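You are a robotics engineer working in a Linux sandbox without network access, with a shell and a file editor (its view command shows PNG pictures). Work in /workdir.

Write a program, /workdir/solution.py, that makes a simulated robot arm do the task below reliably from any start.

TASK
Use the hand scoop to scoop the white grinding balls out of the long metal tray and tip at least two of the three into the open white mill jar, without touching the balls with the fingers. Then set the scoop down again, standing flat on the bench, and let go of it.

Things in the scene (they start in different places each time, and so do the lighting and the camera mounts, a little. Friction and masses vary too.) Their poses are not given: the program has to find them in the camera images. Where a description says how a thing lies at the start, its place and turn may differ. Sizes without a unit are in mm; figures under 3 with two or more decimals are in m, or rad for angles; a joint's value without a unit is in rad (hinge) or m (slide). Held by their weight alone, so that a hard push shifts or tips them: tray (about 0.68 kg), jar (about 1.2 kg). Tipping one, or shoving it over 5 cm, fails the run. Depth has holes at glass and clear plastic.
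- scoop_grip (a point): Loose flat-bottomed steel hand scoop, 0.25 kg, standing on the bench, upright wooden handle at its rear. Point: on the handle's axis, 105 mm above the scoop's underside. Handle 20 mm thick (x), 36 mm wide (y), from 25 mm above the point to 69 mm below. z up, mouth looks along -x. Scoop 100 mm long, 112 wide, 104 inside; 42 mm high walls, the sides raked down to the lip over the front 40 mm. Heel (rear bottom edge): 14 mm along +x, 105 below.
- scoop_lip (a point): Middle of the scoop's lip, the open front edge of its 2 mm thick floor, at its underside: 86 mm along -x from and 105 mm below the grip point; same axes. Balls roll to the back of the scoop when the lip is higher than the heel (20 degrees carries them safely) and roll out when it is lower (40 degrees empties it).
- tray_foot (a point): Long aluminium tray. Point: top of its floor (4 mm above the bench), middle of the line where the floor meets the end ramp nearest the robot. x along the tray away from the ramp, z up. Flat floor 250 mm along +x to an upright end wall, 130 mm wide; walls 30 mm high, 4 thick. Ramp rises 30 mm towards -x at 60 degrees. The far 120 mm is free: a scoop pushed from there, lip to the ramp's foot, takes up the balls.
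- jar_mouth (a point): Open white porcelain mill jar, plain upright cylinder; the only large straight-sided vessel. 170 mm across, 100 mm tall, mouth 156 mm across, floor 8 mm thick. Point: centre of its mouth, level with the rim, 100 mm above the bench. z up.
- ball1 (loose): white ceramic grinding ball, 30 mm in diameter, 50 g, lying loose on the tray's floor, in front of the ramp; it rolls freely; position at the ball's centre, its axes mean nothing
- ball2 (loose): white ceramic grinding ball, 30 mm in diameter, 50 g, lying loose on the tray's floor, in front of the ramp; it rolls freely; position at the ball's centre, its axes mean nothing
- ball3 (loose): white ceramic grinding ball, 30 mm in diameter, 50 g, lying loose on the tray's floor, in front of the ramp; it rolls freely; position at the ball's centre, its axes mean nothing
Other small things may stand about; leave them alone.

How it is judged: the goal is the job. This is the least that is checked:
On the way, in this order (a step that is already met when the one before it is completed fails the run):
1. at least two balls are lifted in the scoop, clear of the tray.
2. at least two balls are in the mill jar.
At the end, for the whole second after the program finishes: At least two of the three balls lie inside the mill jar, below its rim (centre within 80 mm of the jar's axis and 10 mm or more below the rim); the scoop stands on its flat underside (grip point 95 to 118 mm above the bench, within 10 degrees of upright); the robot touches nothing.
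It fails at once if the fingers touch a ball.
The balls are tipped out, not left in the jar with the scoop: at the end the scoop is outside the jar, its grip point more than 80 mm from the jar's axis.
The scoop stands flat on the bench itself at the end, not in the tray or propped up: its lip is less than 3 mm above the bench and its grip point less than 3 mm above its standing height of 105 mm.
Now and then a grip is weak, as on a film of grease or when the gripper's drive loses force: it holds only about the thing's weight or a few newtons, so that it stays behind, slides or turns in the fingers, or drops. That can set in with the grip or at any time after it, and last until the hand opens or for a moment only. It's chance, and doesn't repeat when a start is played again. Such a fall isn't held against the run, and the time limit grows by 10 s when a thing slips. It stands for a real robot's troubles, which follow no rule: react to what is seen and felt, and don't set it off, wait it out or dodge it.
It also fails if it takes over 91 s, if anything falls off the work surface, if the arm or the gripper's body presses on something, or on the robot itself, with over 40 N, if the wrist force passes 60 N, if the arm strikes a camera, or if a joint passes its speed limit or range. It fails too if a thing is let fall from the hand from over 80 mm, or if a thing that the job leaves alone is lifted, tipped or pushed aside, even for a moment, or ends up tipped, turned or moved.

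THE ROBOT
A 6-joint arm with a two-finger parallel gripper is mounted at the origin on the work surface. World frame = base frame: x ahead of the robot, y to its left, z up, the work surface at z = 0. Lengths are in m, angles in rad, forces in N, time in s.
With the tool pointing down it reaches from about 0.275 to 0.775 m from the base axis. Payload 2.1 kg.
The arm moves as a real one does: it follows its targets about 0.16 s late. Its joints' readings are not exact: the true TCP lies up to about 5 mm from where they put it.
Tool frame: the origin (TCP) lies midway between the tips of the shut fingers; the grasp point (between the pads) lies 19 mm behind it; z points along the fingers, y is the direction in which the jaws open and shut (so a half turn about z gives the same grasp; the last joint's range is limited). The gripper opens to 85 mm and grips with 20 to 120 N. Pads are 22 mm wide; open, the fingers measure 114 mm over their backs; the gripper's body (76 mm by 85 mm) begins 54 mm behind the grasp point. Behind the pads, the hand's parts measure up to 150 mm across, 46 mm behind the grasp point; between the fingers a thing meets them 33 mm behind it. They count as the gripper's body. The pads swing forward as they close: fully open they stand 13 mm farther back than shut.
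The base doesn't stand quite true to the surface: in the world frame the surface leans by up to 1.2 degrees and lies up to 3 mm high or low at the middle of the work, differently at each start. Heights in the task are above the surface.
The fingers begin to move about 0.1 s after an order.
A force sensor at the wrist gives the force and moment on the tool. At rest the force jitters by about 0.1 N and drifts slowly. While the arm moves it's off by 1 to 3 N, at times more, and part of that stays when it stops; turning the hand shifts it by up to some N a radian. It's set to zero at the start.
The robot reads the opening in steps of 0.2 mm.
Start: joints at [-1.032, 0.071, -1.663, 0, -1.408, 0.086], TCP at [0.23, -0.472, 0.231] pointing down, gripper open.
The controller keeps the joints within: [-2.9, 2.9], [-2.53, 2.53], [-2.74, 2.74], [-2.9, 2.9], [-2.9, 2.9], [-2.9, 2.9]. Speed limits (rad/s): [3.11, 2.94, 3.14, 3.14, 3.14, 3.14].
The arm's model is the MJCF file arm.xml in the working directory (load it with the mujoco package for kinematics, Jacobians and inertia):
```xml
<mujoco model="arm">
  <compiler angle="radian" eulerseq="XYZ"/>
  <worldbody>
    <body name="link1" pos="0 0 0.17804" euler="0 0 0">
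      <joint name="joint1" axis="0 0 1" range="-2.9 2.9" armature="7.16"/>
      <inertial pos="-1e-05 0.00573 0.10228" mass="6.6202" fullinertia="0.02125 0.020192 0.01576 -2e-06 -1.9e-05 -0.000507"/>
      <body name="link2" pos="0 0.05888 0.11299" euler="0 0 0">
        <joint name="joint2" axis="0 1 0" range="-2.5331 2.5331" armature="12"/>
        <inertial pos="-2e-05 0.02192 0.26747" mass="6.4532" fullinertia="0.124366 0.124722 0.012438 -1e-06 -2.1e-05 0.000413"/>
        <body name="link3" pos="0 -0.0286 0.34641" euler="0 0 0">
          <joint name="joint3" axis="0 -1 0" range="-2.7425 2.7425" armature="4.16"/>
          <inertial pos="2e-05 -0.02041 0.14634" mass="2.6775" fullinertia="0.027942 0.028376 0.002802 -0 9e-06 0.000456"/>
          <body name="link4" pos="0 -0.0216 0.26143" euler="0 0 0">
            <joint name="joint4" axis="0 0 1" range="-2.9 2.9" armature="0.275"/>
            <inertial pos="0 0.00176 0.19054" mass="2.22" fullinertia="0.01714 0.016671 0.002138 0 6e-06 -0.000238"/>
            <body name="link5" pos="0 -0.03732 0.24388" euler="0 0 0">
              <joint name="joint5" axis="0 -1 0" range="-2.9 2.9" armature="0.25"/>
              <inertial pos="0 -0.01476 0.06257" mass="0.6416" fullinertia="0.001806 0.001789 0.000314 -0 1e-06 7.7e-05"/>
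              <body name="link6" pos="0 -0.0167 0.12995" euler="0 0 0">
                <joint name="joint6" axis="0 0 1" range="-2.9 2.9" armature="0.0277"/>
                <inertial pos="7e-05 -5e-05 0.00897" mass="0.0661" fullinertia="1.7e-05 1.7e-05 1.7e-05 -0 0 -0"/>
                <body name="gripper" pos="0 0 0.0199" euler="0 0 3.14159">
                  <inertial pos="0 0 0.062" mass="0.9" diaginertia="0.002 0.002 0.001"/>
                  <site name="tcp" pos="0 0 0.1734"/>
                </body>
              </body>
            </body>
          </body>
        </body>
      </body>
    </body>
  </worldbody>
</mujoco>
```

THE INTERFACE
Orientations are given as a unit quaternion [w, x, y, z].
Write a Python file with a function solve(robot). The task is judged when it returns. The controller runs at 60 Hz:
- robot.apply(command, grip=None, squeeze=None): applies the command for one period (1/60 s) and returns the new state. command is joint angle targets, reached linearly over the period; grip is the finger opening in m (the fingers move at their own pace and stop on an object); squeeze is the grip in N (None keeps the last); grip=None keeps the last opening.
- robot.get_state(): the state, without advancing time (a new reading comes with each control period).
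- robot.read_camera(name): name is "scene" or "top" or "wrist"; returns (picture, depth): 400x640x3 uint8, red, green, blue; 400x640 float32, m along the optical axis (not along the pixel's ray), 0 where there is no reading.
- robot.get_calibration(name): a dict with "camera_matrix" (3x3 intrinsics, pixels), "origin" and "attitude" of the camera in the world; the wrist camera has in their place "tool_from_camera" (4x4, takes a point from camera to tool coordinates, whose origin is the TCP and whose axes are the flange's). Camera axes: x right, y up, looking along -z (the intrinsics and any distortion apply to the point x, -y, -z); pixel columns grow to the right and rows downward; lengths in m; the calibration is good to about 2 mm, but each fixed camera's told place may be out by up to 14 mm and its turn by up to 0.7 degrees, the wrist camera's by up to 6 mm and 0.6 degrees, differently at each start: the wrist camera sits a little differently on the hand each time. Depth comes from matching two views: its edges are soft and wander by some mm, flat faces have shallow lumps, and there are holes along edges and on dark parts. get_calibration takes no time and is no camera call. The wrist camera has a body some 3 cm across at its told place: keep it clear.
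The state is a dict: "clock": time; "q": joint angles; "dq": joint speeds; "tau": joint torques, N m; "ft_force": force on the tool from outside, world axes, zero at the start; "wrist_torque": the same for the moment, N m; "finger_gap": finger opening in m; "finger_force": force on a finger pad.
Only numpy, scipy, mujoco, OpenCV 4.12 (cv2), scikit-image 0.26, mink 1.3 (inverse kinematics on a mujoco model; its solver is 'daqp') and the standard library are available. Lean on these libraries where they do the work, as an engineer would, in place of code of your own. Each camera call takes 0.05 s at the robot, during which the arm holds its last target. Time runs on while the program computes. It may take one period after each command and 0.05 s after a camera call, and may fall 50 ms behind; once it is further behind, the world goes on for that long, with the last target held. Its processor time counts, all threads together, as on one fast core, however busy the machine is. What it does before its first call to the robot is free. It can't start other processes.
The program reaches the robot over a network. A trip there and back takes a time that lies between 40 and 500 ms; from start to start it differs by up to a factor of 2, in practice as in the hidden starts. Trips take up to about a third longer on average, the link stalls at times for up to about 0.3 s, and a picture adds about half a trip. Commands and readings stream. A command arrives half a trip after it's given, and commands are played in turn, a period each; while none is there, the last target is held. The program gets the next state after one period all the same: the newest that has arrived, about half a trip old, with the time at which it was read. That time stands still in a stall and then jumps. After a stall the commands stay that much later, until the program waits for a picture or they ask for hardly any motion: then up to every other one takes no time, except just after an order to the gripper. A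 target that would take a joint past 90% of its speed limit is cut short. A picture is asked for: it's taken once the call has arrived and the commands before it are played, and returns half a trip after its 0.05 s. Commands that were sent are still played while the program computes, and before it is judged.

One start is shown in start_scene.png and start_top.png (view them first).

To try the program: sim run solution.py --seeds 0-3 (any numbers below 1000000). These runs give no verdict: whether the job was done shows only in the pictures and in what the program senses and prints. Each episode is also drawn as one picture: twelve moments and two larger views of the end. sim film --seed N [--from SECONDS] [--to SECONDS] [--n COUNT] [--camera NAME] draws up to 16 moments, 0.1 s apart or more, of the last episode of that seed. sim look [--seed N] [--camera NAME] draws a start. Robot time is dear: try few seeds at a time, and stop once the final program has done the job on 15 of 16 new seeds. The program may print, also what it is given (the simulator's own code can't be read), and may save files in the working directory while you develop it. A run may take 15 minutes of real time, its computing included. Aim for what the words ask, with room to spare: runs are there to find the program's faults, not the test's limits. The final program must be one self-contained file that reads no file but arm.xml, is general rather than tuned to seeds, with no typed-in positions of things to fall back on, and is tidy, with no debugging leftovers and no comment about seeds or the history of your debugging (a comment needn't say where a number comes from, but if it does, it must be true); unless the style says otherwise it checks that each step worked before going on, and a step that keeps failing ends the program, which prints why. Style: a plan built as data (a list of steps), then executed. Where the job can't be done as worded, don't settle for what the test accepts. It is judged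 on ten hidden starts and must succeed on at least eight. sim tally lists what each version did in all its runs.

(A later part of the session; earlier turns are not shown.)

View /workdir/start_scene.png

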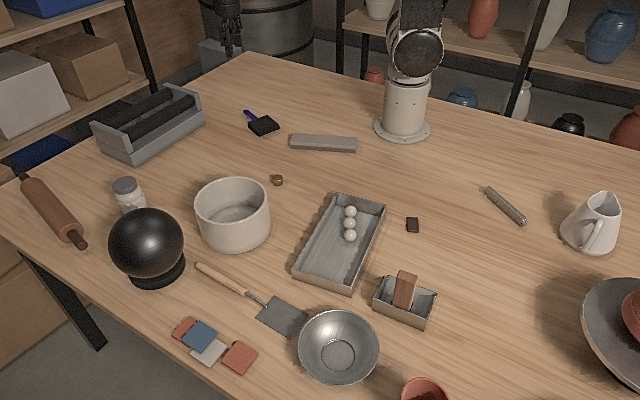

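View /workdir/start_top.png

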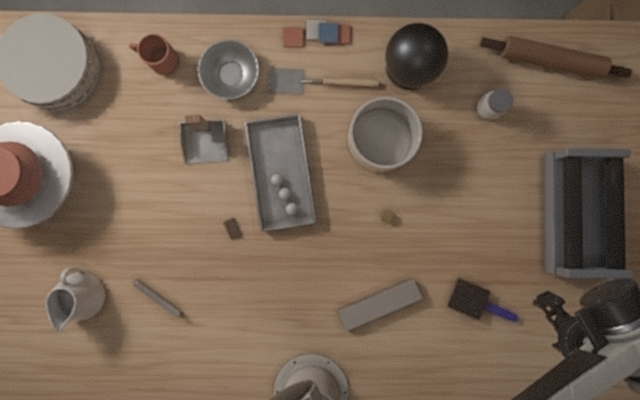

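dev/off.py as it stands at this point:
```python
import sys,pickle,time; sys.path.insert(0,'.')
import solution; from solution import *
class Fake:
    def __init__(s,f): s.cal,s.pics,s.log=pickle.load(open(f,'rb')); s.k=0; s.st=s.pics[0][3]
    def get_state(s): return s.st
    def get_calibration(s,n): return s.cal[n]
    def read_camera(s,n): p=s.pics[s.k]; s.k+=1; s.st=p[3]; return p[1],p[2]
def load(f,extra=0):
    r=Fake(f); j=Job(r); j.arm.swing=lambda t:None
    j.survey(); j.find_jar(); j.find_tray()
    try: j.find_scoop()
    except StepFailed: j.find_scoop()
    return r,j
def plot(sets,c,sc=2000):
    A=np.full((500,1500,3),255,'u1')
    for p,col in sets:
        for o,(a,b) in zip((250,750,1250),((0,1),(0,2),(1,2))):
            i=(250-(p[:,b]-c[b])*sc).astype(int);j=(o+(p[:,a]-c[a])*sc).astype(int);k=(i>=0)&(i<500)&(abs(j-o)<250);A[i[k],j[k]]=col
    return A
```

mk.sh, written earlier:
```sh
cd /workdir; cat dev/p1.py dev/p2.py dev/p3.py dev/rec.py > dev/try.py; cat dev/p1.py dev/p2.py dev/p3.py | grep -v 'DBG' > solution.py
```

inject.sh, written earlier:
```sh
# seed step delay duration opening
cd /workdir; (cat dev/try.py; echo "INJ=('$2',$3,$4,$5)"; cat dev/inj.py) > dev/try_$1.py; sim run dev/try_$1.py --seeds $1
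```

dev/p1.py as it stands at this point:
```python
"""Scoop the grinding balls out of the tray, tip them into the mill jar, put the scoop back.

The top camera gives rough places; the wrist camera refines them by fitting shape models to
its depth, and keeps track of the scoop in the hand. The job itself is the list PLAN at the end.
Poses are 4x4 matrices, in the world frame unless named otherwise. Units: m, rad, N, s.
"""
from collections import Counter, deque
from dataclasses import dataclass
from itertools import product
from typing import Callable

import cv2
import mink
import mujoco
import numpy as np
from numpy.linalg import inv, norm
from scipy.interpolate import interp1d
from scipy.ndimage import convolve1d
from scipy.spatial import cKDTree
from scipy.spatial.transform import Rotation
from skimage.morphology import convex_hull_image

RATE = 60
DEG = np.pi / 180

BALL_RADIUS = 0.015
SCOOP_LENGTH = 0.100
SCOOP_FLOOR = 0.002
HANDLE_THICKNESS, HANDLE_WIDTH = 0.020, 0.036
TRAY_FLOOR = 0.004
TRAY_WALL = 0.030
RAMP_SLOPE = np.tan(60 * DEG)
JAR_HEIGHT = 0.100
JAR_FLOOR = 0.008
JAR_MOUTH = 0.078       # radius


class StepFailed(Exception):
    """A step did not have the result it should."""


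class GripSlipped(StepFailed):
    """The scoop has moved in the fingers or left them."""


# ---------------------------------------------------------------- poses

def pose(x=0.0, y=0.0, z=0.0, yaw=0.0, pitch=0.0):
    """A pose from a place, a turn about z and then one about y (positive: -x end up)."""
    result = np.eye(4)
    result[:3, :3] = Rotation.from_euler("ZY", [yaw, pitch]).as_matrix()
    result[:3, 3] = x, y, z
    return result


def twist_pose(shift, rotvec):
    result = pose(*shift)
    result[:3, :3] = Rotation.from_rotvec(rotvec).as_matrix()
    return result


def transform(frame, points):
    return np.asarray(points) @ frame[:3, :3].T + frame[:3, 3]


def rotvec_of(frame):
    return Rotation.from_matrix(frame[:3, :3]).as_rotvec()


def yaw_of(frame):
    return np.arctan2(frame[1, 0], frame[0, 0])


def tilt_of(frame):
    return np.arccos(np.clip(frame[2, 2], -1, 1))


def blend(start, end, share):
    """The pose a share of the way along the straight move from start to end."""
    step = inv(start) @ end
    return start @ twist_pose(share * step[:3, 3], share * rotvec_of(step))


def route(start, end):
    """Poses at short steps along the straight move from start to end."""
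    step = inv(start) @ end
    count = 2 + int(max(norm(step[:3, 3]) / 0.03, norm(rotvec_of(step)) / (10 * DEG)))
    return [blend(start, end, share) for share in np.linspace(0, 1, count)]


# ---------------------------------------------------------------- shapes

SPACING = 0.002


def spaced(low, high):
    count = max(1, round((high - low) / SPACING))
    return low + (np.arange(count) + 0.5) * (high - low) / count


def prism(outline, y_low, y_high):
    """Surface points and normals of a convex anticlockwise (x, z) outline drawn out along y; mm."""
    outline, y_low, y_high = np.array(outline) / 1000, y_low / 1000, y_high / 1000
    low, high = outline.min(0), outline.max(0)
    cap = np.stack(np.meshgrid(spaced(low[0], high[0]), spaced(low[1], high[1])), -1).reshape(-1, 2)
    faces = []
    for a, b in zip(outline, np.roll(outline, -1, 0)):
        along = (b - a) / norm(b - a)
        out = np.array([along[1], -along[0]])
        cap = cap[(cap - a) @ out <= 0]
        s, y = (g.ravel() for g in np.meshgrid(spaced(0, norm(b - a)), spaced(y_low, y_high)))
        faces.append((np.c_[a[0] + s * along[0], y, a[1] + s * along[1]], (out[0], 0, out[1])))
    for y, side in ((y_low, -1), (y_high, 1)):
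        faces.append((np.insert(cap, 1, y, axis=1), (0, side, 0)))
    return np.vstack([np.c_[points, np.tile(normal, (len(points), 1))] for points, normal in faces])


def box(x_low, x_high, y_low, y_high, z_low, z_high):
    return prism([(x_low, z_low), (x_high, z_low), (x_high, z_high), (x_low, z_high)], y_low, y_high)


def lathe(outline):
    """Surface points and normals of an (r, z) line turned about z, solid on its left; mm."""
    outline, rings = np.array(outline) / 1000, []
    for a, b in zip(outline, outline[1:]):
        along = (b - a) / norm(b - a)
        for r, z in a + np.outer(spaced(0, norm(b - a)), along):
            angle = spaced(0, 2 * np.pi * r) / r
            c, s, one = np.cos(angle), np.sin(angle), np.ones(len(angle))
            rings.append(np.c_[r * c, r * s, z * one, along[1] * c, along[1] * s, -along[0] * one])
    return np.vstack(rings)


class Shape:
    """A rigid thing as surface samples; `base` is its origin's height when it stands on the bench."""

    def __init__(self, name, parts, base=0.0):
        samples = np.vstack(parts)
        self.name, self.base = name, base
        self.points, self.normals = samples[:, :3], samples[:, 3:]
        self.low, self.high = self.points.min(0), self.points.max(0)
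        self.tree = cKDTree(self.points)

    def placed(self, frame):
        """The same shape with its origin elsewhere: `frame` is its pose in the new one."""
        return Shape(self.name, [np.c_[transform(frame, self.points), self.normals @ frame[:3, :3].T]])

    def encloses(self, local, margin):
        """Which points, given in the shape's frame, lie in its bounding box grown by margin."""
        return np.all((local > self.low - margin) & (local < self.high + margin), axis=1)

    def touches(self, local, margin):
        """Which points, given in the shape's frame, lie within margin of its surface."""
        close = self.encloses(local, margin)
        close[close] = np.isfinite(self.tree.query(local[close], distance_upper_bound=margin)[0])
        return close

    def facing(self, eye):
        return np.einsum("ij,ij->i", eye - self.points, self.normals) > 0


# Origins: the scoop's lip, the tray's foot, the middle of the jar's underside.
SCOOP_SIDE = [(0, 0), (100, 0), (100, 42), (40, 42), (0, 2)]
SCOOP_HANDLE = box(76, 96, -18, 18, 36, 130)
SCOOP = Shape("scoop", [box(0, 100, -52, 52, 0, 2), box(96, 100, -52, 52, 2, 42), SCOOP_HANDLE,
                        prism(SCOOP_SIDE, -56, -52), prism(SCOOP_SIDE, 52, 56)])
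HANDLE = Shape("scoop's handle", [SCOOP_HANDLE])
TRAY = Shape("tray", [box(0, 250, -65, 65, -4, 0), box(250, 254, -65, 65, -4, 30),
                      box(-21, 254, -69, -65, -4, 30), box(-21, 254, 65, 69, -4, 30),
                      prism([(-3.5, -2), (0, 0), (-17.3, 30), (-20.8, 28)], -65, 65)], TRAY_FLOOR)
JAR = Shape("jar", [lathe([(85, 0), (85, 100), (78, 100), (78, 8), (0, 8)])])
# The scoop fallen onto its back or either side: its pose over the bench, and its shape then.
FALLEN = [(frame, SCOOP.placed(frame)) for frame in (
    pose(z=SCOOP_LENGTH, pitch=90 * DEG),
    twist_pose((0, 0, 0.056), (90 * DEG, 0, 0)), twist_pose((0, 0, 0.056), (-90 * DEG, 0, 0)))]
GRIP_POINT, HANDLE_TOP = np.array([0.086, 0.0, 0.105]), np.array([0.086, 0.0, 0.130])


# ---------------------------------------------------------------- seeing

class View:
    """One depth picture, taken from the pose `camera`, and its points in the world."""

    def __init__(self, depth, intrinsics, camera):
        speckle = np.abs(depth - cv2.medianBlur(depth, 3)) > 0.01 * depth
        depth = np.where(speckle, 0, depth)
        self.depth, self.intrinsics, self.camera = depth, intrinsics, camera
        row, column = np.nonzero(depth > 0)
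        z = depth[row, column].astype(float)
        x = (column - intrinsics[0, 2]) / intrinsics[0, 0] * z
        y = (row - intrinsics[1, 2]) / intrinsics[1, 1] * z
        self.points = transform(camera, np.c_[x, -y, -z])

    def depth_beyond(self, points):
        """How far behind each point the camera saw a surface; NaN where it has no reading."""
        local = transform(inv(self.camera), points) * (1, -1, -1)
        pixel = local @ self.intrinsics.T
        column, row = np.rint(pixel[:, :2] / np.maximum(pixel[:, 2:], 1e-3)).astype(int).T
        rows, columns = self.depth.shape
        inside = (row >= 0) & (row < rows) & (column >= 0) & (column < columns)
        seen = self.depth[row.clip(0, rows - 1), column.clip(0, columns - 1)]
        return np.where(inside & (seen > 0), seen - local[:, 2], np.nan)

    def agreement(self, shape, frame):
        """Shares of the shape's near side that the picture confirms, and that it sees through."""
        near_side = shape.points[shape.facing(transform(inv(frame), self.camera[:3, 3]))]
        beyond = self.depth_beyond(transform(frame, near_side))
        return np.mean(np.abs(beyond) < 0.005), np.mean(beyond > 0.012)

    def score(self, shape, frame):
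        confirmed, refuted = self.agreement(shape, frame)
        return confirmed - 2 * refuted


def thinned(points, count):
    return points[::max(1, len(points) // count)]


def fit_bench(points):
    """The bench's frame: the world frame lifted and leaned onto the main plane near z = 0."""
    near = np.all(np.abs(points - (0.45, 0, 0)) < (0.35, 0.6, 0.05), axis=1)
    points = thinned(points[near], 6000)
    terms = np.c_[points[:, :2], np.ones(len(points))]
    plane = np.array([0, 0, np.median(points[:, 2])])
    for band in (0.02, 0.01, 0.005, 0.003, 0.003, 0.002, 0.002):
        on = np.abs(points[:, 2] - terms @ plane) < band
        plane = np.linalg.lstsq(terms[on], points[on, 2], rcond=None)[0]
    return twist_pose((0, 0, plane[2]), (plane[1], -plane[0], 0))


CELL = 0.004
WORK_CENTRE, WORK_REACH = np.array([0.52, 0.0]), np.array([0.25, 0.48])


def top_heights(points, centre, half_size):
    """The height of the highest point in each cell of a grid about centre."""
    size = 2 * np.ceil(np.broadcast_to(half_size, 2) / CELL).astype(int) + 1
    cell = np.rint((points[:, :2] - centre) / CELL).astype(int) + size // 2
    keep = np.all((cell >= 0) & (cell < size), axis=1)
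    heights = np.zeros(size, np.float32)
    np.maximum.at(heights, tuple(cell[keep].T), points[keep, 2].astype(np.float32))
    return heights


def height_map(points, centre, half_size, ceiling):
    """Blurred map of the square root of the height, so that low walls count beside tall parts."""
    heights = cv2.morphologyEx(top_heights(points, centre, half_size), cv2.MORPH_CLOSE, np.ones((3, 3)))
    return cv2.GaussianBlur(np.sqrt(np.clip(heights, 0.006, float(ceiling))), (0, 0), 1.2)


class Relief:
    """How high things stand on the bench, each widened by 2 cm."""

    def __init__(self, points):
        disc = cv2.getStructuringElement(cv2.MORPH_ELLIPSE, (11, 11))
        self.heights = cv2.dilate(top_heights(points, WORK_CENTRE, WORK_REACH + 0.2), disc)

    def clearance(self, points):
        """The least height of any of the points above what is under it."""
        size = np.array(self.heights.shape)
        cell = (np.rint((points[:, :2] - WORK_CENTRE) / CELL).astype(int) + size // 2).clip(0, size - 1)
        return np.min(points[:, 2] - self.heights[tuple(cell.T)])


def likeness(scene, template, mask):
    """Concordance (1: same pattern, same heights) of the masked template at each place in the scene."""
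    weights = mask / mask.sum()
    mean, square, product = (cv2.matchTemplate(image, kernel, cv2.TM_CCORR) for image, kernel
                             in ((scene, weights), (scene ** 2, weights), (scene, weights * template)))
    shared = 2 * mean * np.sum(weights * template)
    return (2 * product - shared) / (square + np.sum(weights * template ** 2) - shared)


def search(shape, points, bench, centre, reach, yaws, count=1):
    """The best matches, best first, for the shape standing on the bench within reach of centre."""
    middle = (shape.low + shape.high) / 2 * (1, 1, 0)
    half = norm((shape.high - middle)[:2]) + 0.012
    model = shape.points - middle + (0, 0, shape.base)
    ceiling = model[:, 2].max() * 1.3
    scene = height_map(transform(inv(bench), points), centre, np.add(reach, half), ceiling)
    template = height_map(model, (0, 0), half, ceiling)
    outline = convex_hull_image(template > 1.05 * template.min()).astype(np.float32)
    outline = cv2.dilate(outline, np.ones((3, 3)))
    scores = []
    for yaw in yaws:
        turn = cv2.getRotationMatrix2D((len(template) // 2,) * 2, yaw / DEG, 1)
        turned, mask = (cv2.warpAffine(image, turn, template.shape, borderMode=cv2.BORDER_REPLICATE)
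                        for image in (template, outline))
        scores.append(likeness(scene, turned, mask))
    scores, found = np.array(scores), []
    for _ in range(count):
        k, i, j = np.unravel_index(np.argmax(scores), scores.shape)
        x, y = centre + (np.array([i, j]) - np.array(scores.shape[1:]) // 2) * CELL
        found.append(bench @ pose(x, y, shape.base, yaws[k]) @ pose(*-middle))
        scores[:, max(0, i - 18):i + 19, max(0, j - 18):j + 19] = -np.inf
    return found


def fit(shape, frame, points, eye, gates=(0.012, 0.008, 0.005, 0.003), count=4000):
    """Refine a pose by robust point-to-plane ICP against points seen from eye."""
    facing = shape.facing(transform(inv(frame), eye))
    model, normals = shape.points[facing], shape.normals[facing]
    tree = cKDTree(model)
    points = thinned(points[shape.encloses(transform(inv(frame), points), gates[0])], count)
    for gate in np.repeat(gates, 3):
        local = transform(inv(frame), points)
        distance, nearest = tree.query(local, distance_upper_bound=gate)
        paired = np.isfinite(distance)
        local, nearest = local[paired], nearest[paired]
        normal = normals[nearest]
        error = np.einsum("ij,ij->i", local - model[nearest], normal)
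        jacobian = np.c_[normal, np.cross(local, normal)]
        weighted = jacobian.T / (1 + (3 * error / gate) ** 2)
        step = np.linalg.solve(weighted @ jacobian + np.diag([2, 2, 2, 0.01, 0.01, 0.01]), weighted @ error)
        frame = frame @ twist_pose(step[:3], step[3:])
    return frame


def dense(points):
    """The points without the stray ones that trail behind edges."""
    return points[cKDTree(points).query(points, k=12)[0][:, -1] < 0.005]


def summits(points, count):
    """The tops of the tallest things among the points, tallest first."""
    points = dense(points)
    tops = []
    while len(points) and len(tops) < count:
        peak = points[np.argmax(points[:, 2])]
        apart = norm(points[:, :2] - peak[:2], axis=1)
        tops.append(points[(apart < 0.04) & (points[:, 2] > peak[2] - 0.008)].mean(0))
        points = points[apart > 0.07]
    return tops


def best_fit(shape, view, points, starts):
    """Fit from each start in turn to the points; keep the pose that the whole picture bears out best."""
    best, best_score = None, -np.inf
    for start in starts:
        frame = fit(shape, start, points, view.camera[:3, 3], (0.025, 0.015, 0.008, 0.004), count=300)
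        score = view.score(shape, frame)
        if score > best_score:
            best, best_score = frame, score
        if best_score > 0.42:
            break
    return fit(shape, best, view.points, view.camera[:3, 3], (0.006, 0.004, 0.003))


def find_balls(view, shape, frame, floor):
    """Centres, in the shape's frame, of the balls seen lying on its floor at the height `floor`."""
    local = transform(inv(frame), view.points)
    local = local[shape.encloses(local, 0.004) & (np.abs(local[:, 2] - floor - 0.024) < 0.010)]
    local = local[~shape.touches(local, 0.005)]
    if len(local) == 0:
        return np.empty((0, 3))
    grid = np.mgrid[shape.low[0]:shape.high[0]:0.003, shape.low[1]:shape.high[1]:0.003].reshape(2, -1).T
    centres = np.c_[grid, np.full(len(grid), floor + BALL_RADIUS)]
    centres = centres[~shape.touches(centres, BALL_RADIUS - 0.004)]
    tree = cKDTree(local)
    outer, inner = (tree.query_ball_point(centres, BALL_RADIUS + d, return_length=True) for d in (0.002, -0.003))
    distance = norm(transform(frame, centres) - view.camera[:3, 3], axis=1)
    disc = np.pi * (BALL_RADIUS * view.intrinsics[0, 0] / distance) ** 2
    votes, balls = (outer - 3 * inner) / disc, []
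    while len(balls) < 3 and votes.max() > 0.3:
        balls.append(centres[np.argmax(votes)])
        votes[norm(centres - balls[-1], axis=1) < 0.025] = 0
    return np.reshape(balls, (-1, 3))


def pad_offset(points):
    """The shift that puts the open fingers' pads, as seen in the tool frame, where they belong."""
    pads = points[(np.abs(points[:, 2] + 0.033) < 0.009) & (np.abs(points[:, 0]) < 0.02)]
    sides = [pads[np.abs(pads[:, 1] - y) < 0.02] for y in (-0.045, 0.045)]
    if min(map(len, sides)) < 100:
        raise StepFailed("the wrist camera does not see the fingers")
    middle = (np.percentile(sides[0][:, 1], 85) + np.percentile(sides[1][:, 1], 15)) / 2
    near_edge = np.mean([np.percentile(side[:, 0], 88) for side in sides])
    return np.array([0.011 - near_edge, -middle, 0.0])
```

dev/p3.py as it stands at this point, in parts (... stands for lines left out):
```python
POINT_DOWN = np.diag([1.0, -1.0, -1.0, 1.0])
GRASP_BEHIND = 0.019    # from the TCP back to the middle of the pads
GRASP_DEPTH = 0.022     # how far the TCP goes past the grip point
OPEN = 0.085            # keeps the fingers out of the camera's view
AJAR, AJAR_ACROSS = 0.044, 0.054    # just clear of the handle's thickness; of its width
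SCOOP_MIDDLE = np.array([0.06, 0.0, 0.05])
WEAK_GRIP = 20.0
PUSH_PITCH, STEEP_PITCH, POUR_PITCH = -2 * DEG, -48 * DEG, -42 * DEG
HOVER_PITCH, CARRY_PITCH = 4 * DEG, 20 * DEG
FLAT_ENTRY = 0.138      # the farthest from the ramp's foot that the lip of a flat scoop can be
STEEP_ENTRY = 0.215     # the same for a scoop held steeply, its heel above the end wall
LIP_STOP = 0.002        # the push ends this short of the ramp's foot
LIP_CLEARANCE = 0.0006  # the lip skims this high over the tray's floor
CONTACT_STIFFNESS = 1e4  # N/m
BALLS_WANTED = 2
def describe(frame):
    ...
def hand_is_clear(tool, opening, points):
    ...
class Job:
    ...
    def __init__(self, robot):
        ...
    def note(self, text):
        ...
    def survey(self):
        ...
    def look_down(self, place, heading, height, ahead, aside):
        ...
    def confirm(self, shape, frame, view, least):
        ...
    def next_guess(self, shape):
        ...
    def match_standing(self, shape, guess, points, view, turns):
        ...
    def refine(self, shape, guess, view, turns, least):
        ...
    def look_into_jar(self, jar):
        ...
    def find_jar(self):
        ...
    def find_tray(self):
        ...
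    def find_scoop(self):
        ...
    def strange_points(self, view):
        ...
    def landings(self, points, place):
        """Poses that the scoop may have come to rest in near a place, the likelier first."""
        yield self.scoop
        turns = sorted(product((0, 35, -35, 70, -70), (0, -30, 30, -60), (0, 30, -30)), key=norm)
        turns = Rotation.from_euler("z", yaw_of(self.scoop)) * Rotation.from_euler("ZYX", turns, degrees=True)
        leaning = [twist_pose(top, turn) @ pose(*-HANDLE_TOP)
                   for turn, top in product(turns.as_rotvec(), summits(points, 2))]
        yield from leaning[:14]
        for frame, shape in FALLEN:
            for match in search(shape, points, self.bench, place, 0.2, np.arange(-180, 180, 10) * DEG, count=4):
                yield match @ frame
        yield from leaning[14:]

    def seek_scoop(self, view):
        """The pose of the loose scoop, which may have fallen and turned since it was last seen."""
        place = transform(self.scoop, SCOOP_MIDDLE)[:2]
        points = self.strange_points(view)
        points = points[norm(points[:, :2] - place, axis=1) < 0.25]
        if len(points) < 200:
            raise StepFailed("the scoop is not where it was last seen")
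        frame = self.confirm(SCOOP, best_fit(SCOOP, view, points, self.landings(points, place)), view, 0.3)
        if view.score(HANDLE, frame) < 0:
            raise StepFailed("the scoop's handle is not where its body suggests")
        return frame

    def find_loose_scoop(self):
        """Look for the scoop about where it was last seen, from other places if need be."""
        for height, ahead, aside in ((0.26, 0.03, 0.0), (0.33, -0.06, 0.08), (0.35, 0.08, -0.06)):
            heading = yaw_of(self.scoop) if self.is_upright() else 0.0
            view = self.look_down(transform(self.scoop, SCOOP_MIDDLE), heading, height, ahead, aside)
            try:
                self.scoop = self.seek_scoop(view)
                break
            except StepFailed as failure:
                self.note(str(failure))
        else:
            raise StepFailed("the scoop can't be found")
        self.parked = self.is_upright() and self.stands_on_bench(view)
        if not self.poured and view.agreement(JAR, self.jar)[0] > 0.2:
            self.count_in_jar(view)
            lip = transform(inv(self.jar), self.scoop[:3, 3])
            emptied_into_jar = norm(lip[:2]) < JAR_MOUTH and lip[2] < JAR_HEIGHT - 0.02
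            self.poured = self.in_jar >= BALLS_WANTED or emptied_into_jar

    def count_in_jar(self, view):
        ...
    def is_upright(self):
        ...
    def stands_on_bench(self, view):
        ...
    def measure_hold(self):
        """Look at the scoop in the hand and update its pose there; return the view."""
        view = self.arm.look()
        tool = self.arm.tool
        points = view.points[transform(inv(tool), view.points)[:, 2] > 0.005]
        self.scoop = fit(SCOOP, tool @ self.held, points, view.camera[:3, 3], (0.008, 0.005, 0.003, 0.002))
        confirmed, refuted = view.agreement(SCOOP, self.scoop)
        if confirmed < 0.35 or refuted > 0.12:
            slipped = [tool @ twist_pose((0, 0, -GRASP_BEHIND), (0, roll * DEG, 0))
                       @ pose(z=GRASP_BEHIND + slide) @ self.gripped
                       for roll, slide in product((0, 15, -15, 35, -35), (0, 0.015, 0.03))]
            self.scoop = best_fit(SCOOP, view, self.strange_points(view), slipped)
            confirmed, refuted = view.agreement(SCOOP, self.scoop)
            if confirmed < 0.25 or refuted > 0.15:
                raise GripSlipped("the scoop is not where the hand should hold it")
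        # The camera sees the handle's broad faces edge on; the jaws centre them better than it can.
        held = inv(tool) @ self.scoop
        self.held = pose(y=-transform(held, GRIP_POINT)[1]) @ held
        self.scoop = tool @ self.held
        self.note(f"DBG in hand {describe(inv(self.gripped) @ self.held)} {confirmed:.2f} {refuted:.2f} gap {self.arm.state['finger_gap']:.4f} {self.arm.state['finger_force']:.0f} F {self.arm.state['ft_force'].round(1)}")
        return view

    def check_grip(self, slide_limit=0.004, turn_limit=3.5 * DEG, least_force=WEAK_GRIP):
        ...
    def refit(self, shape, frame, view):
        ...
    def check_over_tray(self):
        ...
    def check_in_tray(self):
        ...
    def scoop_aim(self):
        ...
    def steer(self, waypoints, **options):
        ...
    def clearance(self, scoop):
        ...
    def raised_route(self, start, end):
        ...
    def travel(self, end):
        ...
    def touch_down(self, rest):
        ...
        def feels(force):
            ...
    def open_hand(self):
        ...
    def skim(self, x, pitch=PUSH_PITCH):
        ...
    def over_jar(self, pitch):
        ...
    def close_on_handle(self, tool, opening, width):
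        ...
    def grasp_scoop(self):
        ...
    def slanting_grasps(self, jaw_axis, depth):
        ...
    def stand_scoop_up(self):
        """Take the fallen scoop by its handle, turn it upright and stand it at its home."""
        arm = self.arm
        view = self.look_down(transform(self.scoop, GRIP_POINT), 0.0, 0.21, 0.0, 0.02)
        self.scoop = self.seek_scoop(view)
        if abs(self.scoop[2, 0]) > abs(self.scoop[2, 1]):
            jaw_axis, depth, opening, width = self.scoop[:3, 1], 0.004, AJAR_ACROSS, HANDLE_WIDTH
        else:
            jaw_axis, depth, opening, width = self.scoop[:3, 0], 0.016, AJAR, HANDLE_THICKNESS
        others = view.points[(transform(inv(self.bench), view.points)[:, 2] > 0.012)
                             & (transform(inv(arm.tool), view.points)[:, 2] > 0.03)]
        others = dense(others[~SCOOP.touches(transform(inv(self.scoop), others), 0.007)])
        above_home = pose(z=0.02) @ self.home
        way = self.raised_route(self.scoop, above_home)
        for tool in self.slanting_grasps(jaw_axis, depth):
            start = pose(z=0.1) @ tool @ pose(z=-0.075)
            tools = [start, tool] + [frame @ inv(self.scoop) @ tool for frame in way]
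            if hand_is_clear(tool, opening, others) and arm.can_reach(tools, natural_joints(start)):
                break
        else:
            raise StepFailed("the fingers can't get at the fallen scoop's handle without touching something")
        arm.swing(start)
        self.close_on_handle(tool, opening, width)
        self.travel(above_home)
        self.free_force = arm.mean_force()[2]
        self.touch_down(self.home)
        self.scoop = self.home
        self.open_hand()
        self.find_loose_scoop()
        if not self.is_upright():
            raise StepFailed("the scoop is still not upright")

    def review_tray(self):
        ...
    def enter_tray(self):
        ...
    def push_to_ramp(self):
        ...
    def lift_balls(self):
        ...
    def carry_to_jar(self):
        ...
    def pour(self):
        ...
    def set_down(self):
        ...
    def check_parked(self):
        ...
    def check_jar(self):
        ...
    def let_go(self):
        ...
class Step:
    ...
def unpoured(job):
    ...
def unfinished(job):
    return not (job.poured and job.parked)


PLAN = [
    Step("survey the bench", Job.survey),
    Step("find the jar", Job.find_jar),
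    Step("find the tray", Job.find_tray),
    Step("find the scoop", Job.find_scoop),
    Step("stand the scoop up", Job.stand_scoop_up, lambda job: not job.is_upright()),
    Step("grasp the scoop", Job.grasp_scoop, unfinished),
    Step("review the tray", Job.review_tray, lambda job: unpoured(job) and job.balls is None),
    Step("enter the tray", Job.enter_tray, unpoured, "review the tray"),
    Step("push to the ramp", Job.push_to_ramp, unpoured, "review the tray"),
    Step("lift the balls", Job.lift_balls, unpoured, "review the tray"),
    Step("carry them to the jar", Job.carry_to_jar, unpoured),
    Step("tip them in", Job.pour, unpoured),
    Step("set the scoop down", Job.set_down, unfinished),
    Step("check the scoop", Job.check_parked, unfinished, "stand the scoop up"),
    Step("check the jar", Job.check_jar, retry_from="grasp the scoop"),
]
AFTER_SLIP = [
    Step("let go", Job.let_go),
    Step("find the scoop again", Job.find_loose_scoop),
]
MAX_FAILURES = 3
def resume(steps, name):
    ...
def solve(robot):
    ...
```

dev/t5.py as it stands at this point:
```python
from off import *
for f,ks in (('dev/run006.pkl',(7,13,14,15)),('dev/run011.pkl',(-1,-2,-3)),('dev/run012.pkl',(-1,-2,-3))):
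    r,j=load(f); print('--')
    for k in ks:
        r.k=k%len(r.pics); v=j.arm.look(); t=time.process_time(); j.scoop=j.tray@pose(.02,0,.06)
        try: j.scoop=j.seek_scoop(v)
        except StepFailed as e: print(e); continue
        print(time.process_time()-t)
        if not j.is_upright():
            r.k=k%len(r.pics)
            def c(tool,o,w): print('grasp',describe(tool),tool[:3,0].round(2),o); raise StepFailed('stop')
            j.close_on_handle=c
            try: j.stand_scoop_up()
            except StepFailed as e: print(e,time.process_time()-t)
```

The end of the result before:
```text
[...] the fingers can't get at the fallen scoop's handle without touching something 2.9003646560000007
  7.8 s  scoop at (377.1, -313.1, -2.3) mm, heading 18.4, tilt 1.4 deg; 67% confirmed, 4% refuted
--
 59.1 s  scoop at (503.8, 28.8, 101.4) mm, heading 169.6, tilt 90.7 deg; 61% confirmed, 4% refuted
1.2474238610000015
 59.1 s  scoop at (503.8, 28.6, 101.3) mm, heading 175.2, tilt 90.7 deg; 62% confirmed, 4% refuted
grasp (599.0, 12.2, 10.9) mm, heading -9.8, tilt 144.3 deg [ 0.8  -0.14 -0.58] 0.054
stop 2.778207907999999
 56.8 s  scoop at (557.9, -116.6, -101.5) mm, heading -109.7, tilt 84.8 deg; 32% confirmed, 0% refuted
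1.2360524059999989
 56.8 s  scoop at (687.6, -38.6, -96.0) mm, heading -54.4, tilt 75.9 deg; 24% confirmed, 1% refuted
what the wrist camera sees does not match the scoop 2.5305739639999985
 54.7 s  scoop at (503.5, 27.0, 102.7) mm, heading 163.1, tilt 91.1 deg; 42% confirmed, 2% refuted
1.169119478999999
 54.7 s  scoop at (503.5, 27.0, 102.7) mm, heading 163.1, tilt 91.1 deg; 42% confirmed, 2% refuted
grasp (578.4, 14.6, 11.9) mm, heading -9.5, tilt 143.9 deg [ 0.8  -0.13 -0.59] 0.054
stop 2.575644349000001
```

```bash
cd /workdir && python - <<'E'
def rep(a,b):
    global s
    assert s.count(a)==1,(s.count(a),a); s=s.replace(a,b)
s=open('dev/p1.py').read()
rep('''def best_fit(shape, view, points, starts):''','''def best_fit(shape, view, points, starts, bench):''')
rep('''        score = view.score(shape, frame)
''','''        sunk = transform(inv(bench) @ frame, shape.points)[:, 2].min() < -0.008
        score = view.score(shape, frame) - sunk
''')
open('dev/p1.py','w').write(s)
s=open('dev/p3.py').read()
rep("self.strange_points(view), slipped)","self.strange_points(view), slipped, self.bench)")
rep("""        frame = self.confirm(SCOOP, best_fit(SCOOP, view, points, self.landings(points, place)), view, 0.3)
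""","""        frame = best_fit(SCOOP, view, points, self.landings(points, place), self.bench)
        self.confirm(SCOOP, frame, view, 0.3)
""")
rep("""count=4):
                yield match @ frame
""","""count=3):
                yield match @ frame
                # The handle shows better than the thin walls, and looks the same from both ends.
                pivot = pose(*transform(frame, (HANDLE.low + HANDLE.high) / 2))
                yield match @ pivot @ pose(yaw=np.pi) @ inv(pivot) @ frame
""")
open('dev/p3.py','w').write(s)
E
sh dev/mk.sh; python dev/t5.py | grep -v "jar at\|tray"
cat > dev/t6.py <<'E'
from off import *
r,j=load('dev/run006.pkl'); r.k=7; v=j.arm.look(); p=j.strange_points(v); p=p[norm(p[:,:2]-j.tray[:2,3]-(.08,0),axis=1)<.25]; print(summits(p,3))
E
python dev/t6.py | tail -1
```

```text
  6.4 s  scoop at (458.5, 334.8, 8.9) mm, heading -23.8, tilt 0.5 deg; 70% confirmed, 2% refuted
--
 15.7 s  scoop at (617.4, 74.8, 21.4) mm, heading 72.8, tilt 18.2 deg; 47% confirmed, 21% refuted
what the wrist camera sees does not match the scoop
 34.4 s  scoop at (560.1, 107.5, 113.6) mm, heading -163.5, tilt 93.2 deg; 64% confirmed, 3% refuted
0.5672743360000005
 34.4 s  scoop at (560.1, 107.1, 113.7) mm, heading -167.4, tilt 93.2 deg; 64% confirmed, 3% refuted
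grasp (653.5, 117.0, 18.5) mm, heading 6.3, tilt 161.8 deg [ 0.94  0.1  -0.31] 0.054
stop 1.0774927530000005
 36.7 s  scoop at (561.0, 106.7, 114.0) mm, heading -173.8, tilt 93.4 deg; 53% confirmed, 4% refuted
0.5376272380000007
 36.7 s  scoop at (561.0, 107.1, 114.1) mm, heading -171.8, tilt 93.4 deg; 53% confirmed, 4% refuted
grasp (653.9, 117.0, 18.4) mm, heading 6.2, tilt 161.6 deg [ 0.94  0.1  -0.32] 0.054
stop 1.0336642560000007
 39.3 s  scoop at (560.4, 106.7, 112.4) mm, heading -166.1, tilt 93.0 deg; 60% confirmed, 3% refuted
0.5469645400000003
 39.3 s  scoop at (560.4, 106.7, 112.3) mm, heading -166.7, tilt 93.0 deg; 60% confirmed, 3% refuted
grasp (654.1, 115.9, 17.4) mm, heading 5.9, tilt 162.0 deg [ 0.95  0.1  -0.31] 0.054
stop 1.0871720470000001
  7.0 s  scoop at (580.0, 180.3, -1.1) mm, heading -23.0, tilt 0.8 deg; 60% confirmed, 3% refuted
--
 52.5 s  scoop at (547.1, -88.3, 105.3) mm, heading -135.9, tilt 92.9 deg; 62% confirmed, 5% refuted
0.5670241560000004
 52.5 s  scoop at (547.2, -88.2, 105.4) mm, heading -135.0, tilt 93.0 deg; 62% confirmed, 5% refuted
the fingers can't get at the fallen scoop's handle without touching something 1.1918560960000004
 49.6 s  scoop at (548.6, -88.1, 107.0) mm, heading -147.2, tilt 93.6 deg; 66% confirmed, 3% refuted
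0.5434363859999998
 49.6 s  scoop at (548.7, -88.1, 107.1) mm, heading -146.8, tilt 93.6 deg; 65% confirmed, 4% refuted
the fingers can't get at the fallen scoop's handle without touching something 1.0048645240000003
 47.3 s  scoop at (548.1, -87.3, 107.0) mm, heading -140.1, tilt 93.7 deg; 56% confirmed, 6% refuted
1.3218142900000007
 47.3 s  scoop at (548.2, -87.3, 107.0) mm, heading -140.3, tilt 93.7 deg; 56% confirmed, 6% refuted
the fingers can't get at the fallen scoop's handle without touching something 3.0665946799999997
  7.8 s  scoop at (377.1, -313.1, -2.3) mm, heading 18.4, tilt 1.4 deg; 67% confirmed, 4% refuted
--
 59.1 s  scoop at (503.8, 28.8, 101.4) mm, heading 169.6, tilt 90.7 deg; 61% confirmed, 4% refuted
1.3156551180000022
 59.1 s  scoop at (503.8, 28.6, 101.3) mm, heading 175.2, tilt 90.7 deg; 62% confirmed, 4% refuted
grasp (599.0, 12.2, 10.9) mm, heading -9.8, tilt 144.3 deg [ 0.8  -0.14 -0.58] 0.054
stop 2.976883785000002
 56.8 s  scoop at (582.8, 109.1, 69.4) mm, heading -175.7, tilt 84.4 deg; 3% confirmed, 2% refuted
what the wrist camera sees does not match the scoop
 54.7 s  scoop at (503.5, 27.0, 102.7) mm, heading 163.1, tilt 91.1 deg; 42% confirmed, 2% refuted
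1.3652461170000016
 54.7 s  scoop at (503.5, 27.0, 102.7) mm, heading 163.1, tilt 91.1 deg; 42% confirmed, 2% refuted
grasp (578.4, 14.6, 11.9) mm, heading -9.5, tilt 143.9 deg [ 0.8  -0.13 -0.59] 0.054
stop 2.988628148
[array([0.6587645 , 0.14800659, 0.15268705]), array([0.57735578, 0.13987752, 0.07855863]), array([0.4923891 , 0.10404555, 0.03848364])]
```

```bash
cd /workdir && python - <<'E'
def rep(a,b):
    global s
    assert s.count(a)==1,(s.count(a),a); s=s.replace(a,b)
def span(a,b,new):
    global s
    i=s.index(a); j=s.index(b,i); s=s[:i]+new+s[j:]
s=open('dev/p3.py').read()
span("    def find_loose_scoop(","        self.parked = self.is_upright()",'''    def look_for_scoop(self, height, ahead, aside):
        heading = yaw_of(self.scoop) if self.is_upright() else 0.0
        view = self.look_down(transform(self.scoop, SCOOP_MIDDLE), heading, height, ahead, aside)
        self.scoop = self.seek_scoop(view)
        return view

    def find_loose_scoop(self):
        """Look for the scoop about where it was last seen, from other places if need be."""
        expected = self.scoop
        for viewpoint in ((0.26, 0.03, 0.0), (0.33, -0.06, 0.08), (0.35, 0.08, -0.06)):
            try:
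                view = self.look_for_scoop(*viewpoint)
                break
            except StepFailed as failure:
                self.note(str(failure))
        else:
            raise StepFailed("the scoop can't be found")
        if not self.is_upright() or norm((self.scoop - expected)[:2, 3]) > 0.03:
            view = self.look_for_scoop(0.22, 0.03, 0.01)
        self.last_view = view
''')
rep("""        view = self.look_down(transform(self.scoop, GRIP_POINT), 0.0, 0.21, 0.0, 0.02)
        self.scoop = self.seek_scoop(view)
""","""        view = self.look_for_scoop(0.21, 0.0, 0.02)
""")
rep("        if not self.is_upright() or norm(","        if self.is_upright() and norm(")
rep("        self.last_view = view\n","")
open('dev/p3.py','w').write(s)
E
sh dev/mk.sh
(cat dev/try.py; cat <<'E'
_e=Job.enter_tray
def _f(self):
    self.balls=np.vstack([self.balls,[.19,0,.015]]); _e(self)
PLAN[:]=[Step(s.name,_f,s.needed,s.retry_from) if s.action is _e else s for s in PLAN]
E
) > dev/steep.py
(sh dev/inject.sh 11 "set the scoop down" 1.2 0.35 0.03 > /tmp/o1 & sleep 5; sh dev/inject.sh 12 "carry them to the jar" 0.5 0.45 0.03 > /tmp/o2 & sleep 5; sim run dev/steep.py --seeds 13 > /tmp/o3; wait); for i in 1 2; do sed -n '1,2p;/INJECT/,$p' /tmp/o$i; done; grep -v "in hand" /tmp/o3
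```

```text
seed 11: ran (59.49 s, 2.17 s of it while the program computed)
  peaks (forces smoothed over 0.04 s; joint_speed as a share of its limit): {'wrist_N': 11.49, 'joint_speed': 0.56}
    INJECT
     36.1 s  'set the scoop down' failed: the scoop has left the fingers
     36.1 s  let go
     37.8 s  find the scoop again
     39.2 s  scoop at (519.2, 21.7, 103.5) mm, heading -172.9, tilt 91.3 deg; 64% confirmed, 3% refuted
     39.2 s  stand the scoop up
     41.1 s  scoop at (518.3, 19.4, 100.9) mm, heading 149.6, tilt 90.6 deg; 71% confirmed, 2% refuted
     55.3 s  scoop at (379.5, -313.3, -2.1) mm, heading 18.7, tilt 1.3 deg; 61% confirmed, 4% refuted
     55.3 s  the scoop's corners are [-0.1 -0.1  0.1  0.1] mm above the bench
     55.3 s  check the jar
     58.0 s  3 balls seen in the jar
     58.0 s  done
    dev/run015.pkl
seed 11 drawn, picture: /workdir/pics/film_23_11.png
1 run
seed 12: ran (44.15 s, 4.26 s of it while the program computed)
  peaks (forces smoothed over 0.04 s; joint_speed as a share of its limit): {'wrist_N': 7.37, 'joint_speed': 0.56}
    INJECT
     27.5 s  'carry them to the jar' failed: the scoop has left the fingers
     27.5 s  let go
     29.5 s  find the scoop again
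     32.1 s  scoop at (603.4, -121.8, 87.4) mm, heading 82.8, tilt 91.4 deg; 31% confirmed, 46% refuted
     32.1 s  what the wrist camera sees does not match the scoop
     35.1 s  scoop at (514.3, -207.6, 70.3) mm, heading -10.2, tilt 94.8 deg; 0% confirmed, 5% refuted
     35.1 s  what the wrist camera sees does not match the scoop
     38.0 s  scoop at (610.4, -76.1, 113.2) mm, heading -153.8, tilt 91.6 deg; 66% confirmed, 3% refuted
     38.0 s  stand the scoop up
     40.2 s  scoop at (608.5, -76.3, 110.8) mm, heading -146.3, tilt 90.8 deg; 65% confirmed, 3% refuted
     40.2 s  'stand the scoop up' failed: the fingers can't get at the fallen scoop's handle without touching something
     40.2 s  stand the scoop up
     41.4 s  scoop at (608.5, -76.6, 111.0) mm, heading -154.8, tilt 90.8 deg; 62% confirmed, 4% refuted
     41.4 s  'stand the scoop up' failed: the fingers can't get at the fallen scoop's handle without touching something
     41.4 s  stand the scoop up
     42.5 s  scoop at (608.5, -76.5, 110.9) mm, heading -145.4, tilt 90.7 deg; 65% confirmed, 2% refuted
     42.5 s  'stand the scoop up' failed: the fingers can't get at the fallen scoop's handle without touching something
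    Giving up: 'stand the scoop up' failed 3 times, lastly because the fingers can't get at the fallen scoop's handle without touching something.
    dev/run013.pkl
seed 12 drawn, picture: /workdir/pics/film_24_12.png
1 run
seed 13: ran (45.68 s, 1.76 s of it while the program computed)
  peaks (forces smoothed over 0.04 s; joint_speed as a share of its limit): {'wrist_N': 55.68, 'joint_speed': 0.8}
  printed:
      0.0 s  survey the bench
      0.3 s  find the jar
      2.6 s  jar at (494.1, -355.8, 2.2) mm, heading 0.5, tilt 1.0 deg; 86% confirmed, 0% refuted
      2.6 s  find the tray
      4.3 s  tray at (465.0, -60.0, 8.1) mm, heading -10.1, tilt 0.8 deg; 87% confirmed, 1% refuted
      4.3 s  3 balls in the tray
      4.3 s  find the scoop
      6.2 s  scoop at (575.1, 216.4, 3.8) mm, heading -20.1, tilt 0.7 deg; 65% confirmed, 3% refuted
      6.2 s  grasp the scoop
     10.2 s  enter the tray
     12.5 s  DBG lip in tray (216.8, 0.6, 50.9) mm, heading 0.2, tilt 48.1 deg; tray (463.2, -59.1, 7.9) mm, heading -10.4, tilt 0.9 deg [0.335 0.001]
     15.5 s  DBG lip in tray (214.6, -0.3, 4.0) mm, heading -0.4, tilt 47.9 deg; tray (463.7, -58.8, 7.9) mm, heading -10.4, tilt 0.9 deg [0.308 0.   ]
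     20.2 s  'enter the tray' failed: ran into something (26 N)
     20.2 s  review the tray
     22.9 s  DBG lip in tray (-21.8, 2.5, 77.8) mm, heading -0.7, tilt 20.0 deg; tray (465.3, -60.6, 6.9) mm, heading -9.7, tilt 0.9 deg [0.489 0.011]
     22.9 s  balls seen in the tray at [90.] mm from the ramp
     22.9 s  enter the tray
     25.5 s  DBG lip in tray (217.4, 1.0, 49.4) mm, heading 0.7, tilt 48.0 deg; tray (463.3, -59.0, 7.8) mm, heading -10.4, tilt 0.9 deg [0.336 0.   ]
     28.4 s  DBG lip in tray (214.6, -0.4, 4.1) mm, heading 0.2, tilt 48.0 deg; tray (463.7, -58.2, 8.2) mm, heading -10.5, tilt 1.0 deg [0.302 0.001]
     28.4 s  'enter the tray' failed: the place [ 0.658 -0.094  0.127] is out of reach
     28.4 s  review the tray
     31.0 s  DBG lip in tray (-21.9, 2.9, 76.5) mm, heading -1.0, tilt 19.9 deg; tray (465.8, -60.6, 7.4) mm, heading -9.8, tilt 0.8 deg [0.484 0.016]
     31.0 s  balls seen in the tray at [90.] mm from the ramp
     31.0 s  enter the tray
     33.5 s  DBG lip in tray (217.9, 0.9, 50.1) mm, heading 0.5, tilt 48.0 deg; tray (463.2, -59.5, 7.6) mm, heading -10.2, tilt 0.8 deg [0.329 0.   ]
     36.3 s  DBG lip in tray (214.4, -0.0, 4.0) mm, heading -0.0, tilt 48.0 deg; tray (463.9, -58.6, 7.9) mm, heading -10.4, tilt 0.9 deg [0.304 0.001]
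     36.3 s  'enter the tray' failed: the place [ 0.658 -0.094  0.127] is out of reach
    Giving up: 'enter the tray' failed 3 times, lastly because the place [ 0.658 -0.094  0.127] is out of reach.
    dev/run014.pkl
seed 13 drawn, picture: /workdir/pics/film_25_13.png
1 run
```

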